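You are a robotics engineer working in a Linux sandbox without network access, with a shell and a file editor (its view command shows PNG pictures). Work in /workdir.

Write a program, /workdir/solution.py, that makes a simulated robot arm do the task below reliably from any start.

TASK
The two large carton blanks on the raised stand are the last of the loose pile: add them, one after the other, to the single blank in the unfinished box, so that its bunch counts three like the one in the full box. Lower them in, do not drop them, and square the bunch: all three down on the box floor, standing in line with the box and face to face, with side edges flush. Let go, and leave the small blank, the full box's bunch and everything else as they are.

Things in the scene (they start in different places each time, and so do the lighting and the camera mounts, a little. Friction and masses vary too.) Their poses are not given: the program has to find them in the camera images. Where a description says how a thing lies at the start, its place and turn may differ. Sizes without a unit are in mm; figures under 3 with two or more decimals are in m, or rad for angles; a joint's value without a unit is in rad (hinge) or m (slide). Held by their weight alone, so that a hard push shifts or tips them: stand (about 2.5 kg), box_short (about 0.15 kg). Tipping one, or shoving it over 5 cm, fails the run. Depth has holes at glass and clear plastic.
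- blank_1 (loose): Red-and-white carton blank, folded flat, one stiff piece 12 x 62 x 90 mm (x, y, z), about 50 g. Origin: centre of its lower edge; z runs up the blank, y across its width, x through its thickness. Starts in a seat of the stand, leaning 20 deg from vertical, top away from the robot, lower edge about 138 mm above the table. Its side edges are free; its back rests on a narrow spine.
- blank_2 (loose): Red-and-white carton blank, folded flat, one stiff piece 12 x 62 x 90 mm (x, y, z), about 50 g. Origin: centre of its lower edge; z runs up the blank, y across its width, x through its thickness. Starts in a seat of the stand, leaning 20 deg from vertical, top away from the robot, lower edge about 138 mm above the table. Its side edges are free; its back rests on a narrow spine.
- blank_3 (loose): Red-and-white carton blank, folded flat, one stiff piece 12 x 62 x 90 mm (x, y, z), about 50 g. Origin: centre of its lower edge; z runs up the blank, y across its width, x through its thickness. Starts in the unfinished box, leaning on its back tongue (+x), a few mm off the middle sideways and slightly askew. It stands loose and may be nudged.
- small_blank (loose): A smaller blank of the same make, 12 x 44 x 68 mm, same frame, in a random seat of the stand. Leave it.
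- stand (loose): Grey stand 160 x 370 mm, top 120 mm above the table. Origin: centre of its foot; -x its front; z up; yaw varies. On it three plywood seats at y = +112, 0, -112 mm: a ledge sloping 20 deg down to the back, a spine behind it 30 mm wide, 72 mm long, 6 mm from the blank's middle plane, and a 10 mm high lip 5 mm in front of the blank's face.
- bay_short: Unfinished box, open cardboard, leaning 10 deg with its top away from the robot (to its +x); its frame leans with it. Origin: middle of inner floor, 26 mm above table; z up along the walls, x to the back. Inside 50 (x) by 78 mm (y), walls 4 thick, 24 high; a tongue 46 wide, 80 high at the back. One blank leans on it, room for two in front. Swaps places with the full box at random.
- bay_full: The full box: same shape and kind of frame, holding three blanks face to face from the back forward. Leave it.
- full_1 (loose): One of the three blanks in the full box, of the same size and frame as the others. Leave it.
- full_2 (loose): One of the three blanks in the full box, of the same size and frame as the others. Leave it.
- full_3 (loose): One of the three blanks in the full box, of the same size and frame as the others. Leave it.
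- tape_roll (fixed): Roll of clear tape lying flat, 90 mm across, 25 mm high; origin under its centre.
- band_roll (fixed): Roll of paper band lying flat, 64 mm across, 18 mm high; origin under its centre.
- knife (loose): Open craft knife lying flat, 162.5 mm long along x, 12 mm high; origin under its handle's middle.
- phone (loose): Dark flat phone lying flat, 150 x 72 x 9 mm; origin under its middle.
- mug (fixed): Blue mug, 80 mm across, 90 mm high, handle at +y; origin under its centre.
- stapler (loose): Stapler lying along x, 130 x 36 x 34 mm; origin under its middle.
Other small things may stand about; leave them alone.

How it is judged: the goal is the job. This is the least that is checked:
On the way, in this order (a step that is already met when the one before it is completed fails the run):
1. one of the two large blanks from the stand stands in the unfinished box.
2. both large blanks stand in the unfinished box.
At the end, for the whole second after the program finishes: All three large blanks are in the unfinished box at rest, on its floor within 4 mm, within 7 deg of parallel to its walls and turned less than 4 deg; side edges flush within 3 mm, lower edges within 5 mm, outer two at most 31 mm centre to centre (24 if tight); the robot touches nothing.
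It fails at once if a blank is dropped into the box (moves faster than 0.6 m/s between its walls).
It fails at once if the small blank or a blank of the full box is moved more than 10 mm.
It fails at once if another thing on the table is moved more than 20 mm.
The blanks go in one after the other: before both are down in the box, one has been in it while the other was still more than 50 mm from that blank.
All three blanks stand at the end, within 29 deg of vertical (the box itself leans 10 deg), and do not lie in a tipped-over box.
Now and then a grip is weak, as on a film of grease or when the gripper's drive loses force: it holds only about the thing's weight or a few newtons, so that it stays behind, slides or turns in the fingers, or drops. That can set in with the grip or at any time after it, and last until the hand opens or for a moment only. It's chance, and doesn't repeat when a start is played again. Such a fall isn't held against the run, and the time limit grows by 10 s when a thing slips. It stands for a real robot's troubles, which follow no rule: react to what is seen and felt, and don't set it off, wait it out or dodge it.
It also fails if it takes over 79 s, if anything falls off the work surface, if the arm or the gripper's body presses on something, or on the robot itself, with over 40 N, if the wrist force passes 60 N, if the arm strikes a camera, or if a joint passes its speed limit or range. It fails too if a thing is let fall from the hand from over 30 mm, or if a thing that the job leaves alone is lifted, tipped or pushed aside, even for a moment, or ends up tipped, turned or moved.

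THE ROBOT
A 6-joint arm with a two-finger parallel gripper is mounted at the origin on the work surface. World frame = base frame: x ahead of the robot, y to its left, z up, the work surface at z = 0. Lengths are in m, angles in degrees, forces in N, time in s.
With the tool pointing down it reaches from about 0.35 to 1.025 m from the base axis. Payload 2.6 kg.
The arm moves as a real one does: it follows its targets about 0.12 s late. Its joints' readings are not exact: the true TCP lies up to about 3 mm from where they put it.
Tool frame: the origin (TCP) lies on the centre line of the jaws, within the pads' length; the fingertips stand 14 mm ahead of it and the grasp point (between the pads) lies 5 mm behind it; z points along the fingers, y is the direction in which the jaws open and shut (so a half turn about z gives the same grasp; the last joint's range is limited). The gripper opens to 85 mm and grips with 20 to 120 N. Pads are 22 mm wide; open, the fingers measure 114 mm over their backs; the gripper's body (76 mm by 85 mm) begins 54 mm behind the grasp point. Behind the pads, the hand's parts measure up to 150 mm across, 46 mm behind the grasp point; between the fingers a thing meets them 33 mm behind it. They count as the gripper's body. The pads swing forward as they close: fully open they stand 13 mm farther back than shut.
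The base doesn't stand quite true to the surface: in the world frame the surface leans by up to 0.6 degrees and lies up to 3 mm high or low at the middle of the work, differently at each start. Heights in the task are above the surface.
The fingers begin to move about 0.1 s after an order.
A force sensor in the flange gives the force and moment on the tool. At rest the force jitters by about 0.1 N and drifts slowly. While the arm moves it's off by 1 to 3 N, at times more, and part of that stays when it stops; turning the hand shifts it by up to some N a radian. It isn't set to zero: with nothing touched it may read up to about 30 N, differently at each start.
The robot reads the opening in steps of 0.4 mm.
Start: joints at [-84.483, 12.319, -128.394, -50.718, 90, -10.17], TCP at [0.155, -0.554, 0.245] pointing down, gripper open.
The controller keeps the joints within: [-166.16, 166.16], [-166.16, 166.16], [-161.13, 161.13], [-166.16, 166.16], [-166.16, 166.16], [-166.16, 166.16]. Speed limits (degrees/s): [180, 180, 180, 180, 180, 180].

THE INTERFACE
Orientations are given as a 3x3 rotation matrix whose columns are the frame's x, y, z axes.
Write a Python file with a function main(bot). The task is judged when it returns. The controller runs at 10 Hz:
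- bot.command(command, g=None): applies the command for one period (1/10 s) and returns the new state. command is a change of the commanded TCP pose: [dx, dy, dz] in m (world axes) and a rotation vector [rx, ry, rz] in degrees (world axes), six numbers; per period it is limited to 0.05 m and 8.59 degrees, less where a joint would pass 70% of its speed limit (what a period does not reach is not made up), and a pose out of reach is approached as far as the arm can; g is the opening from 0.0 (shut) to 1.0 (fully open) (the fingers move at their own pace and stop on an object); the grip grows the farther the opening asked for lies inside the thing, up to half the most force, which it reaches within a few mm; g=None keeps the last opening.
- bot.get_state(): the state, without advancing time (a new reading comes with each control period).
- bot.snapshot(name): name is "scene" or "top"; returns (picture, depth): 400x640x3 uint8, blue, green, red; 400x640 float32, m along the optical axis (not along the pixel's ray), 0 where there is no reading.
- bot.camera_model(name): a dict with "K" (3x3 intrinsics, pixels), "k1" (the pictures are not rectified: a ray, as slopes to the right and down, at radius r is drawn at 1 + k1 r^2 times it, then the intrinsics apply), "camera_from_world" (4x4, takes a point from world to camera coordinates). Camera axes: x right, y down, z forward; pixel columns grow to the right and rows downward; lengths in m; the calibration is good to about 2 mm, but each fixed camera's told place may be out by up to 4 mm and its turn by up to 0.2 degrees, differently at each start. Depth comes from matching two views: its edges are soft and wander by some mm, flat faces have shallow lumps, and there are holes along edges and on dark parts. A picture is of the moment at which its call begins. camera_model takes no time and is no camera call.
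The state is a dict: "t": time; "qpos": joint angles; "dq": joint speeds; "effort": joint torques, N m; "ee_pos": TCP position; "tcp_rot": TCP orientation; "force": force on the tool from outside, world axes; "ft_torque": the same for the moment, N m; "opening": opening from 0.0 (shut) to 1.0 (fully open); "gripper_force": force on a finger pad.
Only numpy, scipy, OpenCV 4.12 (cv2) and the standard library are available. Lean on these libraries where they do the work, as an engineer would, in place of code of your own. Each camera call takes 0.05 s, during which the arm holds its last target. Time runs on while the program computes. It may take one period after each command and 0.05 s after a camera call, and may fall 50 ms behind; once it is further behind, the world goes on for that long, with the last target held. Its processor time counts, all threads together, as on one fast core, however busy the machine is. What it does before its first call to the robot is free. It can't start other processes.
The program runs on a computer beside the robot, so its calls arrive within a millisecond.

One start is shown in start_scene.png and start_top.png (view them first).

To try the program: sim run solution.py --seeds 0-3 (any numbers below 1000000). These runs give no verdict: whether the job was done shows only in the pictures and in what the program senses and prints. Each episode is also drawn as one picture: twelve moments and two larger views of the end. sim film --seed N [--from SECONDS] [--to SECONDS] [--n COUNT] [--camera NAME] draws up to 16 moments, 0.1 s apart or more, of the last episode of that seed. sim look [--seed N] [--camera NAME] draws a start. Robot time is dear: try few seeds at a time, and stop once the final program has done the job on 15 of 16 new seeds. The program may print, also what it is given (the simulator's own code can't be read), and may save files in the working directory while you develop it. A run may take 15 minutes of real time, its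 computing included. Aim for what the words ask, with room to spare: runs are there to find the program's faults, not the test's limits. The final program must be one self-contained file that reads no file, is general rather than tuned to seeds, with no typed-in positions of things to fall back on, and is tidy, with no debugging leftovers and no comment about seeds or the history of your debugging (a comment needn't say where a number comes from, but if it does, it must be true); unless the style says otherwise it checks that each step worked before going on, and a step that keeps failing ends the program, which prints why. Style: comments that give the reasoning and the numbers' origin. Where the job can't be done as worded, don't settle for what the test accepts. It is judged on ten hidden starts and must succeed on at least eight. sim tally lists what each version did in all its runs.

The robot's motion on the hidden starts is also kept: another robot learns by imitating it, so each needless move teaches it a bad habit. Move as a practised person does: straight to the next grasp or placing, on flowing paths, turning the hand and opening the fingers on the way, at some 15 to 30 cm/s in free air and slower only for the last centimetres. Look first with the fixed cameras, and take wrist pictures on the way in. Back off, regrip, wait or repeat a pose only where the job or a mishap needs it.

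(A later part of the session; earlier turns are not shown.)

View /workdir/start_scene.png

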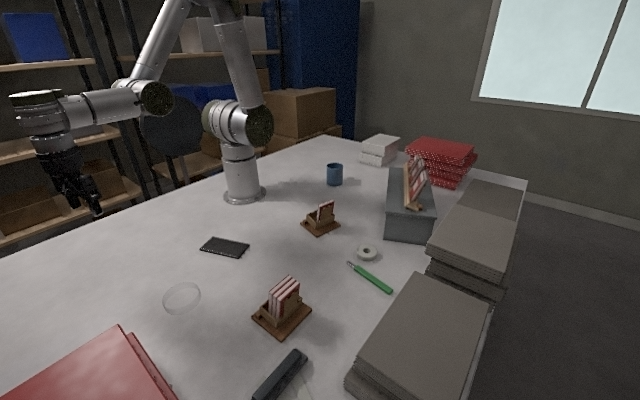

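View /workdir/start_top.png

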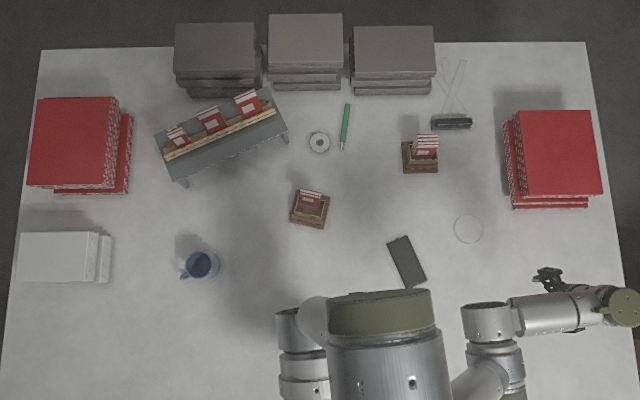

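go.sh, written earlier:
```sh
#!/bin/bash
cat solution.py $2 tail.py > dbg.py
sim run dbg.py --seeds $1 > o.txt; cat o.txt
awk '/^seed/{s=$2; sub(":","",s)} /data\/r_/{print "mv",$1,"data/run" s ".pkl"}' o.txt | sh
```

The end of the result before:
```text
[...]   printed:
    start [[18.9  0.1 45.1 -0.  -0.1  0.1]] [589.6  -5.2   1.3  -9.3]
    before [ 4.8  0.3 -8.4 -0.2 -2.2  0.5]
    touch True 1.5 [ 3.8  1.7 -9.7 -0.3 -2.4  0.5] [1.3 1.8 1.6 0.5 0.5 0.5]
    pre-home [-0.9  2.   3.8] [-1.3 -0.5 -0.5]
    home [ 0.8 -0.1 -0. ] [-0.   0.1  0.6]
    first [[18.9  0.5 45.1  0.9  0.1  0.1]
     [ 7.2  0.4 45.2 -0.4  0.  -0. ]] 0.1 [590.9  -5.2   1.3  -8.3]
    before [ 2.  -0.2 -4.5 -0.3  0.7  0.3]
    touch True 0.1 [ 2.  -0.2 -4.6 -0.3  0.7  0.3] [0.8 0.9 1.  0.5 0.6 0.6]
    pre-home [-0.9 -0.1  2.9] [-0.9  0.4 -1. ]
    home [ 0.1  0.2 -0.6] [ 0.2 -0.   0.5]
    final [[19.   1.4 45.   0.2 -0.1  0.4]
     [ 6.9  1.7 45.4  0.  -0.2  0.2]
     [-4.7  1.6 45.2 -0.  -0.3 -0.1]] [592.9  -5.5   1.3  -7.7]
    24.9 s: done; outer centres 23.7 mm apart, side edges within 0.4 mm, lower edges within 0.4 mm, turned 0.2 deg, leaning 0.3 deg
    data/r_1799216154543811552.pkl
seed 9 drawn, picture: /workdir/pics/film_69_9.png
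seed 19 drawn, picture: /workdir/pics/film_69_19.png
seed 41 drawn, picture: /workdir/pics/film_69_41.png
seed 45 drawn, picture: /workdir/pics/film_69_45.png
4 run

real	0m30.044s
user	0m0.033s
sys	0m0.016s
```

```bash
cd /workdir && export OMP_NUM_THREADS=1 OPENBLAS_NUM_THREADS=1 && time ./go.sh 8,20,33 d1.py
```

```text
seed 8: ran (44.73 s, 2.33 s of it while the program computed)
  peaks (forces smoothed over 0.04 s; joint_speed as a share of its limit): {'wrist_N': 14.77, 'joint_speed': 0.44}
  printed:
    start [[18.8 -1.7 45.  -0.1  0.2 -0.1]] [ 512.9 -335.    -2.9    9. ]
    INJECT 6.1417 [ 517.3 -138.8  303.8]
    6.5 s: the blank slipped out of the fingers
    before [ 0.4 -1.6 -2.1 -0.1  1.  -0. ]
    touch True -0.7 [ 0.8 -2.  -1.5 -0.1  1.  -0. ] [1.3 1.4 1.8 0.5 0.6 0.5]
    pre-home [-4.1  0.5  0.9] [-0.7  0.1 -1. ]
    home [ 0.7  0.5 -0.6] [-0.4 -0.7 -0.4]
    first [[18.2 -6.8 44.7  0.2  0.8 -0.2]
     [ 7.1 -2.7 45.   1.  -0.3 -0.1]] -1.7 [ 520.3 -336.1   -2.9    5. ]
    before [ 0.6  0.1 -1.7 -0.   0.9  0.1]
    touch True 1.5 [-0.   0.7 -2.9 -0.1  1.1  0.3] [0.9 0.8 1.3 0.5 0.6 0.5]
    pre-home [-0.5 -1.   5.4] [-0.6 -0.4  1.8]
    home [0.4 0.2 0.4] [-0.6 -0.2  1.4]
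    final [[18.8 -6.4 44.7  0.1  0.1  0. ]
     [ 6.8 -6.2 44.9 -0.3  0.1  0.2]
     [-4.9 -6.9 45.  -0.1 -0.2 -0.3]] [ 521.4 -334.5   -2.9    5.4]
    43.0 s: done; outer centres 23.7 mm apart, side edges within 0.6 mm, lower edges within 0.3 mm, turned 0.3 deg, leaning 0.2 deg
    data/r_1799216210030022058.pkl
seed 20: ran (44.75 s, 2.35 s of it while the program computed)
  peaks (forces smoothed over 0.04 s; joint_speed as a share of its limit): {'wrist_N': 11.34, 'joint_speed': 0.68}
  printed:
    start [[18.8 -3.1 45.1 -0.8 -0.1 -0. ]] [ 592.  -300.7    4.7   -3.7]
    INJECT 6.8417 [614.3 -61.2 305.5]
    7.2 s: the blank slipped out of the fingers
    before [ 0.5 -2.5 -1.6 -0.1 -0.6 -0.1]
    touch True -0.9 [ 0.8 -2.8 -0.8 -0.1 -0.7 -0.1] [1.2 1.2 2.1 0.5 0.8 0.6]
    pre-home [-2.5  0.2  2.1] [-0.4 -0.4  0.2]
    home [ 0.4 -0.5 -0.7] [ 0.4 -0.2  0.6]
    first [[19.  -3.2 44.9 -0.   0.2  0.3]
     [ 7.  -4.5 45.3 -0.4  0.3 -0. ]] -3.1 [ 592.3 -299.8    4.7   -3.1]
    before [ 3.9 -0.  -2.6  0.  -1.6  0.2]
    touch True 1.2 [ 3.6  0.4 -3.6 -0.  -1.5  0.4] [0.8 0.8 1.5 0.4 0.7 0.5]
    pre-home [-2.9  1.4  1. ] [-1.  -0.1 -0.1]
    home [ 0.5 -0.9 -0.6] [-0.9 -0.2  0.5]
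    final [[19.1 -4.1 44.9  0.1 -0.1  0. ]
     [ 6.6 -3.9 45.2 -0.2  0.5 -0.1]
     [-4.6 -3.8 45.  -0.2 -0.2  0. ]] [ 593.  -299.2    4.7   -2.4]
    43.1 s: done; outer centres 23.7 mm apart, side edges within 0.4 mm, lower edges within 0.2 mm, turned 0.2 deg, leaning 0.5 deg
    data/r_1799216208428225213.pkl
seed 33: ran (42.19 s, 2.19 s of it while the program computed)
  peaks (forces smoothed over 0.04 s; joint_speed as a share of its limit): {'wrist_N': 14.35, 'joint_speed': 0.59}
  printed:
    start [[18.9 -3.3 45.   0.9  0.1 -0. ]] [ 473.2 -298.    -0.1  -15.2]
    INJECT 6.2167 [468.7 -60.7 308.3]
    6.6 s: the blank slipped out of the fingers
    before [-0.8 -1.3  0.1 -0.8  1.7  0. ]
    touch True 2.9 [-2.8 -0.5 -2.5 -0.8  1.8  0. ] [1.6 0.7 1.8 0.6 0.8 0.5]
    pre-home [-0.2 -0.2  4.9] [-0.1  0.5  0.8]
    home [-0.  -0.3  0.4] [-0.2  0.6  0. ]
    first [[19.2 -3.1 44.8  0.2  0.1 -0.1]
     [ 6.8 -3.1 45.1  0.3  0.5 -0.2]] -3.3 [ 477.3 -298.5   -0.1  -20.5]
    before [ 0.4 -0.2 -2.5  0.1  0.5  0.1]
    touch True 0.0 [ 0.4 -0.2 -2.6  0.1  0.5  0.1] [1.5 0.5 1.7 0.6 0.8 0.4]
    pre-home [-1.2  0.8  2.9] [-1.7 -1.1 -0.5]
    home [ 0.1 -0.1 -0.5] [-0.3 -0.9  1. ]
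    final [[19.4 -2.8 44.8 -0.1 -0.3  0. ]
     [ 6.6 -1.7 44.9  0.2  0.7 -0. ]
     [-4.7 -2.1 45.1  0.2 -0.4 -0.1]] [ 479.3 -298.8   -0.1  -20.9]
    40.5 s: done; outer centres 24.1 mm apart, side edges within 1.2 mm, lower edges within 0.3 mm, turned 0.2 deg, leaning 0.7 deg
    data/r_1799216210478553459.pkl
seed 8 drawn, picture: /workdir/pics/film_72_8.png
seed 20 drawn, picture: /workdir/pics/film_72_20.png
seed 33 drawn, picture: /workdir/pics/film_72_33.png
3 run

real	0m42.974s
user	0m0.034s
sys	0m0.012s
```

View /workdir/pics/film_72_33.png

View /workdir/pics/film_72_8.png

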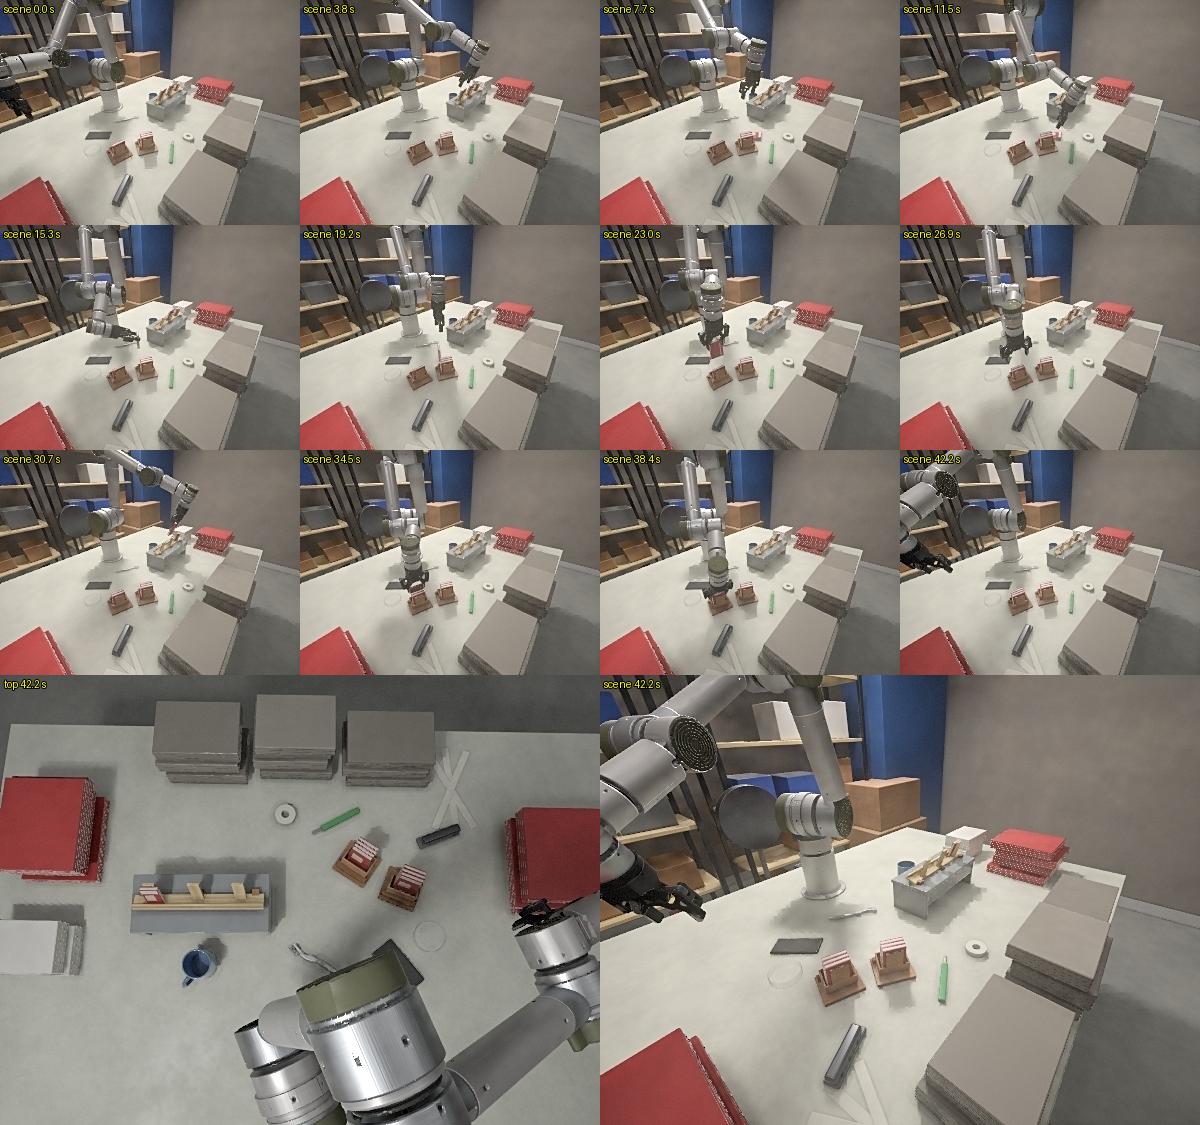

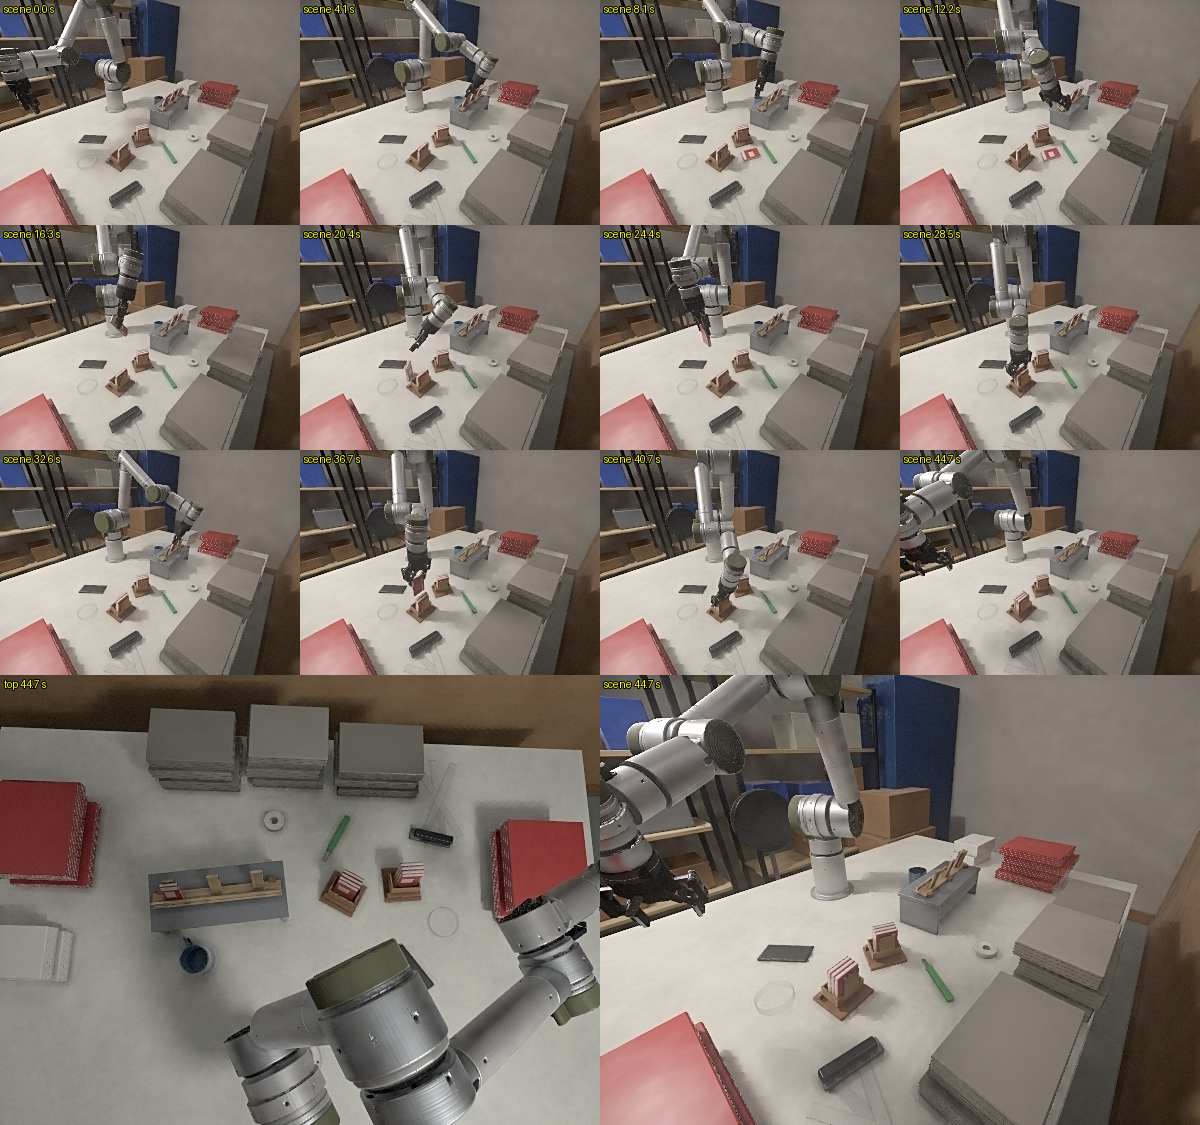

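```bash
cd /workdir && export OMP_NUM_THREADS=1 OPENBLAS_NUM_THREADS=1 && cat rep.py tr.py; python rep.py 33 | cut -c1-200; sim film --seed 33 --from 23 --to 27 --n 16
```

```text
from off import *
class Replay:
    def __init__(s,k): s.log=pickle.load(open(f'data/run{k}.pkl','rb')); s.i={}
    def nxt(s,key):
        L=[e for e in s.log if e[0]==key[0] and (len(key)==1 or e[1]==key[1])]; i=s.i.get(key,0); s.i[key]=i+1; return L[min(i,len(L)-1)][-1]
    def camera_model(s,n): return s.nxt(('m',n))
    def snapshot(s,n): return s.nxt(('p',n))
    def get_state(s): return s.nxt(('s',))
    def command(s,c,g=None): return s.nxt(('c',))
if __name__=='__main__':
    r=Replay(sys.argv[1]); S.main(r); print(S.THERE)
    for i,f in enumerate(FITS): print(i,f['x'][:10],f['sd'][:6],round(f['m'],1),round(f['t'],2))
    idx=[int(a) for a in sys.argv[2:]]
    if idx: cv2.imwrite('pics/f.png',sheet([overlay(v,FITS[i]['scene'],7) for i in idx for v in FITS[i]['views']],2))
import pickle,sys,numpy as np
np.set_printoptions(precision=1,suppress=True,linewidth=200,floatmode='fixed',sign=' ')
log=pickle.load(open(f'data/run{sys.argv[1]}.pkl','rb')); a,b=float(sys.argv[2]),float(sys.argv[3])
p=None
for e in log:
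    if e[0]=='s' and p is None: p=e[1]['ee_pos']*1e3; f0=e[1]['force']
    if e[0]=='c':
        p=p+e[1][:3]*1e3; s=e[3]
        if a<=s['t']<=b: print('%.2f'%s['t'],p,s['ee_pos']*1e3-p,'v%4.0f'%(np.linalg.norm(e[1][:3])*1e4),'w%3.0f'%(np.linalg.norm(e[1][3:])*10),s['force']-f0,'g',e[2] and round(e[2]*85),'%.1f %.1f'%(s['opening']*85,s['gripper_force']),s['qpos'].round() if len(sys.argv)>4 else '')
start [[18.9 -3.3 45.   0.9  0.1 -0. ]] [ 473.2 -298.    -0.1  -15.2]
6.6 s: the blank slipped out of the fingers
before [-0.8 -1.3  0.1 -0.8  1.7  0. ]
touch True 2.9 [-2.8 -0.5 -2.5 -0.8  1.8  0. ] [1.6 0.7 1.8 0.6 0.8 0.5]
pre-home [-0.2 -0.2  4.9] [-0.1  0.5  0.8]
home [-0.  -0.3  0.4] [-0.2  0.6  0. ]
first [[19.2 -3.1 44.8  0.2  0.1 -0.1]
 [ 6.8 -3.1 45.1  0.3  0.5 -0.2]] -3.3 [ 477.3 -298.5   -0.1  -20.5]
before [ 0.4 -0.2 -2.5  0.1  0.5  0.1]
touch True 0.0 [ 0.4 -0.2 -2.6  0.1  0.5  0.1] [1.5 0.5 1.7 0.6 0.8 0.4]
pre-home [-1.2  0.8  2.9] [-1.7 -1.1 -0.5]
home [ 0.1 -0.1 -0.5] [-0.3 -0.9  1. ]
final [[19.4 -2.8 44.8 -0.1 -0.3  0. ]
 [ 6.6 -1.7 44.9  0.2  0.7 -0. ]
 [-4.7 -2.1 45.1  0.2 -0.4 -0.1]] [ 479.3 -298.8   -0.1  -20.9]
40.5 s: done; outer centres 24.1 mm apart, side edges within 1.2 mm, lower edges within 0.3 mm, turned 0.2 deg, leaning 0.7 deg
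[0.89, 0.9, 0.91, 0.09, 0.05, 0.96, 0.89, 0.95, 0.92]
0 [ 473.2 -298.    -0.1  -15.2   18.9   -3.3   45.     0.9    0.1   -0. ] [0.6 0.5 1.4 0.3 0.4 0.4] 8.0 0.27
1 [405.2 267.7  -0.2   1.6  -1.8  -0.   -1.1] [0.4 0.9 0.8 0.1 0.7 0.6] 9.9 0.3
2 [ 4.8 -1.6 -1.9 -0.7 10.2  1.4] [1.3 2.7 1.6 1.7 1.3 1.6] 19.4 0.04
3 [ 474.4 -297.9   -0.1  -15.3] [0.3 0.4 0.  0.4] 7.8 0.11
4 [ 473.4 -297.9   -0.1  -15.1   19.3   -3.3   44.8    0.7   -0.7   -0.1] [0.2 0.3 0.  0.3 1.  0.5] 9.1 0.14
5 [-0.3  4.5  1.4 -0.5 11.1  3.8] [1.  0.5 0.5 2.4 0.9 0.8] 19.7 0.06
6 [ 2.6 -6.1  3.4  1.1 -7.8 -5.3] [0.9 0.4 0.4 2.6 0.8 0.7] 19.0 0.06
7 [-0.6 -2.8 -5.5  0.1 -6.9  0.2] [0.9 0.4 0.7 1.4 1.8 0.7] 23.3 0.06
8 [-0.9  1.5 -0.7 -3.9 -0.5  0.7] [0.8 0.3 0.3 1.1 1.7 0.5] 15.1 0.07
9 [ 0.3 -4.  -1.3 -0.3 -9.9  5.7] [0.9 0.4 0.5 2.4 0.8 0.7] 19.8 0.06
10 [-0.3  4.2  8.7 -2.1  3.9 -0.9] [0.6 0.4 0.3 1.5 0.9 0.6] 16.3 0.07
11 [-0.1  2.1  4.8  0.2  7.7 -0.3] [1.  0.5 0.7 1.4 1.9 0.7] 23.9 0.06
12 [ 1.1 -2.4 -2.7 -1.7 -1.5 -0.4] [0.8 0.5 0.4 1.4 1.5 0.6] 21.9 0.07
13 [ 474.9 -298.6   -0.1  -15.2] [0.5 0.5 0.  0.5] 5.8 0.09
14 [-0.9 -1.2 -0.6 -0.7  2.3  0.1] [3.1 1.2 3.4 0.6 1.  0.5] 11.3 0.05
15 [ 477.8 -298.5   -0.1  -20.3] [0.3 0.3 0.  0.4] 6.8 0.12
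16 [ 477.3 -298.5   -0.1  -20.5   19.2   -3.1   44.8    0.2    0.1   -0.1] [0.2 0.2 0.  0.3 0.9 0.5] 10.0 0.13
17 [ 478.6 -298.5   -0.1  -20.7] [0.4 0.4 0.  0.5] 6.4 0.12
18 [-0.8  0.1 -4.2  0.   0.6  0.2] [2.7 0.7 2.8 0.6 1.  0.4] 7.2 0.05
19 [ 480.  -298.7   -0.1  -21.3] [0.2 0.3 0.  0.4] 7.2 0.13
20 [ 479.3 -298.8   -0.1  -20.9   19.4   -2.8   44.8   -0.1   -0.3    0. ] [0.2 0.2 0.  0.3 0.8 0.5] 10.7 0.17
picture: /workdir/pics/part_1_33.png
```

```bash
cd /workdir && python tr.py 33 23.3 27.5; python tr.py 8 26 30; export OMP_NUM_THREADS=1; python rep.py 8 | tail -n 12 | cut -c1-150
```

View /workdir/pics/part_1_33.png

```text
23.31 [ 491.6 -299.5  195.8] [-2.8 -1.7  2.8] v   0 w  0 [-0.0 -1.5 -0.8] g 54 60.4 64.9 
23.41 [ 492.7 -300.5  196.2] [-2.0 -2.0  3.2] v  15 w  0 [-0.6 -0.9 -0.7] g 54 60.4 64.9 
23.71 [ 492.5 -300.4  192.5] [ 0.8 -3.8  7.6] v  37 w  2 [-0.4 -0.5 -0.4] g 54 60.4 64.9 
23.81 [ 491.4 -299.4  182.0] [ 4.2 -7.0 17.1] v 107 w  6 [-0.0 -1.9  0.7] g 54 60.4 64.9 
23.91 [ 491.3 -298.8  167.5] [ 4.1 -7.4 22.5] v 145 w  7 [-0.1 -0.8  0.2] g 54 60.4 64.9 
24.01 [ 489.8 -298.1  152.8] [ 5.4 -7.9 24.3] v 147 w  4 [-1.0 -3.4  0.8] g 54 60.4 66.1 
24.11 [ 487.3 -297.4  138.2] [ 5.0 -6.7 21.6] v 148 w  0 [-0.3 -1.5 -2.0] g 54 60.4 66.1 
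24.21 [ 484.9 -296.8  124.5] [ 5.5 -6.8 20.9] v 139 w  0 [-0.4 -1.9 -1.1] g 54 60.4 66.1 
24.31 [ 483.5 -296.4  116.7] [ 4.2 -6.4 14.8] v  80 w  0 [-0.1 -1.0 -1.8] g 54 60.4 66.1 
24.41 [ 482.5 -296.2  111.3] [ 3.5 -6.0 11.0] v  54 w  0 [ 0.1 -0.6 -0.7] g 54 60.4 66.1 
24.51 [ 481.6 -296.0  106.0] [ 3.2 -5.8 10.7] v  54 w  0 [-0.2 -1.6 -0.3] g 54 60.4 66.1 
24.61 [ 480.6 -295.7  100.6] [ 2.8 -5.3 10.6] v  55 w  0 [ 0.1 -0.8 -0.6] g 54 60.4 66.1 
24.71 [ 479.7 -295.5   95.4] [ 2.3 -4.9 10.2] v  53 w  0 [-0.0 -0.7 -0.8] g 54 60.4 66.1 
24.81 [ 479.2 -295.4   92.8] [ 1.4 -4.4  7.3] v  26 w  0 [ 0.2 -1.7 -0.5] g 54 60.4 66.1 
24.91 [ 479.0 -295.3   91.5] [ 0.8 -4.0  5.3] v  14 w  0 [-0.1 -1.1 -1.2] g 54 60.4 66.1 
25.01 [ 478.5 -295.4   90.0] [ 1.2 -4.0  5.5] v  15 w  0 [-0.1 -1.1 -0.6] g 54 60.4 66.1 
25.11 [ 478.1 -295.4   88.5] [ 2.0 -4.5  6.5] v  16 w  0 [ 0.1  1.1  5.6] g 54 60.4 66.5 
25.21 [ 480.1 -295.4   91.6] [ 0.3 -4.7  3.2] v  37 w  0 [  0.5   2.3  10.0] g 54 60.4 67.0 
25.31 [ 480.0 -295.3   94.8] [ 0.4 -4.8 -0.0] v  32 w  0 [  0.8   1.4  11.5] g 54 60.4 67.1 
25.41 [ 480.0 -295.3   94.8] [-0.9 -4.2  0.3] v   1 w  0 [ 0.7 -2.2  2.4] g 54 60.4 66.4 
25.51 [ 480.5 -295.5   95.7] [-2.1 -3.3 -0.5] v  10 w  0 [ 1.0 -1.7  1.2] g 54 60.4 66.3 
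25.61 [ 482.2 -296.9   95.4] [-3.9 -1.6  0.4] v  23 w  0 [-0.2 -0.7 -1.4] g 54 60.4 66.1 
25.71 [ 484.5 -298.9   94.1] [-3.7 -1.9  3.3] v  33 w  0 [-0.8 -1.3 -0.8] g 54 60.4 66.1 
25.81 [ 485.3 -299.6   92.3] [-1.0 -4.2  7.6] v  20 w  0 [-0.4 -0.8  0.0] g 54 60.4 66.1 
25.91 [ 484.4 -298.8   90.4] [ 0.7 -5.7  8.2] v  23 w  0 [ 0.9 -0.7  0.1] g 54 60.4 66.1 
26.01 [ 484.2 -298.6   89.5] [ 0.3 -5.3  5.8] v   9 w  0 [-0.5 -0.8 -0.7] g 54 60.4 66.0 
26.11 [ 484.4 -298.8   90.4] [ 0.6 -5.6  4.4] v   9 w  0 [-0.2 -1.0 -0.6] g 78 60.4 66.1 
26.21 [ 484.3 -298.7   91.0] [ 1.2 -5.5  4.0] v   7 w  0 [ 0.3 -1.4  0.3] g 78 73.2 0.0 
26.31 [ 484.0 -298.7   91.2] [ 1.4 -4.9  3.4] v   3 w  0 [-0.3 -0.7 -0.6] g 78 77.8 0.0 
26.41 [ 484.5 -299.1   95.0] [ 0.9 -4.4 -0.3] v  38 w  0 [-0.2 -1.0  0.2] g 85 78.2 0.0 
26.51 [ 486.0 -299.7  105.4] [-1.7 -3.1 -9.1] v 105 w  0 [-0.1 -1.1 -0.8] g 85 84.9 0.0 
26.61 [ 488.8 -300.3  122.6] [ -5.6  -0.6 -18.1] v 174 w  0 [-1.3 -0.2 -2.0] g 85 84.9 0.0 
26.71 [ 491.6 -299.6  141.7] [ -5.5  -2.3 -20.7] v 194 w  1 [-0.1 -1.2 -0.7] g 85 84.9 0.0 
26.81 [ 492.6 -291.5  155.8] [ -3.0  -9.9 -15.5] v 162 w  4 [ 0.3 -2.9  0.9] g 85 84.9 0.0 
26.91 [ 492.1 -274.7  167.3] [ -0.8 -19.4 -11.5] v 204 w  8 [ 0.7 -4.0  0.4] g 85 84.9 0.0 
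27.01 [ 491.2 -252.2  180.3] [  1.5 -27.0 -11.4] v 260 w 11 [ 0.6 -2.3 -0.9] g 85 84.9 0.0 
27.11 [ 490.1 -227.6  193.1] [  3.3 -30.4 -10.3] v 277 w 12 [-0.3 -1.0  0.5] g 85 84.9 0.0 
27.21 [ 488.9 -202.5  204.7] [  3.3 -31.0  -9.3] v 277 w 12 [ 0.4 -2.0  0.0] g 85 84.9 0.0 
27.31 [ 487.7 -177.0  215.3] [  3.5 -31.4  -7.7] v 277 w 12 [ 0.6 -1.6 -0.3] g 85 84.9 0.0 
27.41 [ 486.4 -151.0  224.8] [  3.5 -31.8  -6.4] v 277 w 12 [-0.3 -0.9 -0.2] g 85 84.9 0.0 
26.03 [ 531.3 -328.4  193.0] [ 0.9 -3.0  5.9] v   0 w  0 [ 6.4  0.9 -0.8] g 54 60.8 64.9 
26.13 [ 530.9 -328.9  192.2] [ 1.5 -3.1  6.3] v  11 w  0 [ 5.7  1.5 -0.5] g 54 60.8 64.9 
26.44 [ 531.0 -329.3  188.7] [ 1.1 -3.2  7.7] v  35 w  5 [ 6.5  1.2 -0.1] g 54 60.8 64.9 
26.54 [ 532.1 -330.1  180.0] [ 0.6 -2.8 13.5] v  88 w 13 [ 5.3  1.6  0.3] g 54 60.8 64.9 
26.64 [ 533.6 -331.2  166.6] [ 0.1 -2.2 18.5] v 135 w 17 [ 5.8  1.9  0.3] g 54 60.8 64.9 
26.74 [ 533.0 -331.9  152.2] [ 1.4 -2.6 19.5] v 144 w  8 [ 5.8  1.3 -0.6] g 54 60.8 64.9 
26.84 [ 530.6 -332.1  137.6] [ 3.1 -3.0 19.2] v 148 w  1 [ 6.6  0.8 -1.0] g 54 60.8 64.9 
26.94 [ 528.2 -332.2  123.9] [ 3.3 -3.1 18.1] v 139 w  0 [ 5.7  0.6 -0.3] g 54 60.8 64.9 
27.04 [ 526.8 -332.4  116.2] [ 2.0 -2.8 12.1] v  79 w  0 [ 5.5  0.3 -1.3] g 54 60.8 64.9 
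27.14 [ 525.8 -332.4  110.8] [ 1.3 -2.7  8.4] v  54 w  0 [ 6.3  0.9 -1.4] g 54 60.8 64.9 
27.24 [ 524.9 -332.5  105.4] [ 1.9 -3.5  9.3] v  54 w  0 [ 5.9  1.3 -0.7] g 54 60.8 64.9 
27.34 [ 523.9 -332.6  100.1] [ 2.1 -3.9 10.0] v  54 w  0 [ 6.3  1.3 -0.5] g 54 60.8 64.9 
27.44 [ 523.0 -332.7   94.9] [ 1.8 -4.0  9.8] v  53 w  0 [ 5.5  1.3 -1.0] g 54 60.8 64.9 
27.54 [ 522.5 -332.7   92.3] [ 1.0 -3.9  7.0] v  26 w  0 [ 5.9  1.0 -0.8] g 54 60.8 64.9 
27.64 [ 522.3 -332.7   90.9] [ 0.5 -3.9  5.2] v  14 w  0 [ 5.8  0.9 -0.8] g 54 60.8 64.9 
27.74 [ 521.9 -332.9   89.6] [ 0.9 -4.0  5.4] v  14 w  0 [ 5.6  0.9 -0.3] g 54 60.8 64.9 
27.84 [ 521.5 -332.9   88.1] [ 1.1 -4.2  5.8] v  16 w  0 [ 5.9  1.1 -0.6] g 54 60.8 64.9 
27.94 [ 521.2 -332.9   86.5] [ 1.0 -4.2  5.7] v  16 w  0 [ 5.6  0.9 -0.4] g 54 60.8 64.9 
28.04 [ 521.0 -332.9   85.2] [ 1.1 -4.3  5.9] v  14 w  0 [ 5.5  1.6  3.3] g 54 60.8 65.5 
28.14 [ 522.2 -332.8   87.6] [ 0.4 -4.7  3.3] v  27 w  0 [ 5.5  2.3  7.6] g 54 60.8 65.9 
28.24 [ 522.0 -332.6   90.7] [ 0.6 -4.8  0.1] v  32 w  0 [ 5.6  1.6  7.0] g 54 60.8 65.8 
28.34 [ 521.9 -332.6   90.7] [-0.1 -4.6  0.3] v   1 w  0 [ 6.1  0.1  1.9] g 54 60.8 65.1 
28.44 [ 522.1 -332.7   91.7] [-1.1 -3.7 -0.5] v  10 w  0 [ 5.9  0.6 -0.2] g 54 60.8 64.9 
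28.54 [ 524.3 -333.1   91.0] [-3.7 -3.0  1.1] v  24 w  0 [ 5.8  1.1 -1.0] g 54 60.8 64.9 
28.64 [ 526.5 -333.5   89.6] [-5.0 -3.3  2.7] v  26 w  0 [ 5.1  1.3 -1.5] g 54 60.8 64.9 
28.74 [ 526.9 -333.4   89.0] [-1.7 -5.8  6.2] v   7 w  0 [ 5.5 -0.6 -0.5] g 54 60.8 64.9 
28.84 [ 526.4 -332.4   87.0] [ 0.5 -6.7  8.6] v  23 w  0 [ 5.1  0.5  0.3] g 54 60.8 64.9 
28.94 [ 525.6 -331.9   85.9] [ 0.8 -5.4  6.6] v  15 w  0 [ 6.3  0.9 -0.8] g 54 60.8 64.9 
29.04 [ 525.3 -332.4   86.4] [ 1.4 -4.8  4.7] v   8 w  0 [ 5.9  0.7 -0.7] g 54 60.8 64.9 
29.14 [ 525.1 -332.7   87.3] [ 1.9 -4.8  4.1] v   9 w  0 [ 5.7  0.4 -0.5] g 54 60.8 64.9 
29.24 [ 524.9 -332.7   87.6] [ 1.5 -4.1  3.2] v   4 w  0 [ 5.4  0.5 -1.0] g 54 60.8 65.0 
29.34 [ 525.0 -333.0   88.0] [ 0.9 -3.5  2.6] v   5 w  0 [ 6.0  0.9  0.1] g 78 60.8 65.0 
29.44 [ 525.2 -333.3   88.3] [ 0.4 -3.1  2.1] v   5 w  0 [ 5.7  0.7 -0.9] g 78 73.6 0.0 
29.54 [ 525.5 -333.5   88.5] [ 0.4 -2.9  2.0] v   4 w  0 [ 5.8  0.8 -0.5] g 78 77.8 0.0 
29.64 [ 526.1 -333.5   92.0] [-0.4 -2.9 -1.4] v  35 w  0 [ 5.9  0.1 -0.8] g 85 78.2 0.0 
29.74 [ 527.8 -333.4  102.2] [-2.9 -2.3 -8.9] v 103 w  0 [ 6.3  0.9 -1.3] g 85 84.9 0.0 
29.84 [ 530.5 -332.8  118.8] [ -5.5  -2.8 -16.7] v 169 w  0 [ 5.0  0.3 -1.8] g 85 84.9 0.0 
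29.94 [ 533.5 -331.0  138.5] [ -5.1  -5.3 -19.3] v 200 w  1 [ 5.5  0.6 -0.4] g 85 84.9 0.0 
9 [ 7.6  5.7 12.1  3.4  3.7  5.9] [0.6 0.3 0.4 1.4 0.8 0.6] 18.3 0.08
10 [-1.7 -7.7  8.6 -0.8  5.4 -2.2] [0.4 0.3 0.3 0.9 0.5 0.5] 17.4 0.08
11 [ 1.3  1.3 -4.9  1.6  7.8  2.7] [0.4 0.3 0.3 0.8 0.7 0.5] 19.6 0.08
12 [-1.1 -2.6  0.7  5.3  0.   0.3] [0.3 0.2 0.2 0.5 0.6 0.4] 12.0 0.08
13 [ 519.3 -338.2   -2.9    4.5] [0.4 0.4 0.  0.4] 9.1 0.11
14 [-0.4 -0.7 -3.6 -0.2  1.2  0.1] [2.  2.1 2.9 0.5 0.6 0.5] 9.0 0.05
15 [ 520.7 -336.    -2.9    5.2] [0.2 0.3 0.  0.3] 8.7 0.12
16 [ 520.3 -336.1   -2.9    5.    18.2   -6.8   44.7    0.2    0.8   -0.2] [0.2 0.2 0.  0.2 0.7 0.7] 11.6 0.14
17 [ 521.5 -336.5   -2.9    5.1] [0.3 0.4 0.  0.4] 8.5 0.12
18 [ 0.6  0.2 -2.1 -0.   1.1  0.2] [1.1 0.9 1.5 0.5 0.6 0.5] 7.3 0.05
19 [ 521.9 -334.5   -2.9    5.6] [0.2 0.3 0.  0.3] 8.8 0.14
20 [ 521.4 -334.5   -2.9    5.4   18.8   -6.4   44.7    0.1    0.1    0. ] [0.2 0.2 0.  0.2 0.7 0.6] 12.2 0.18
```

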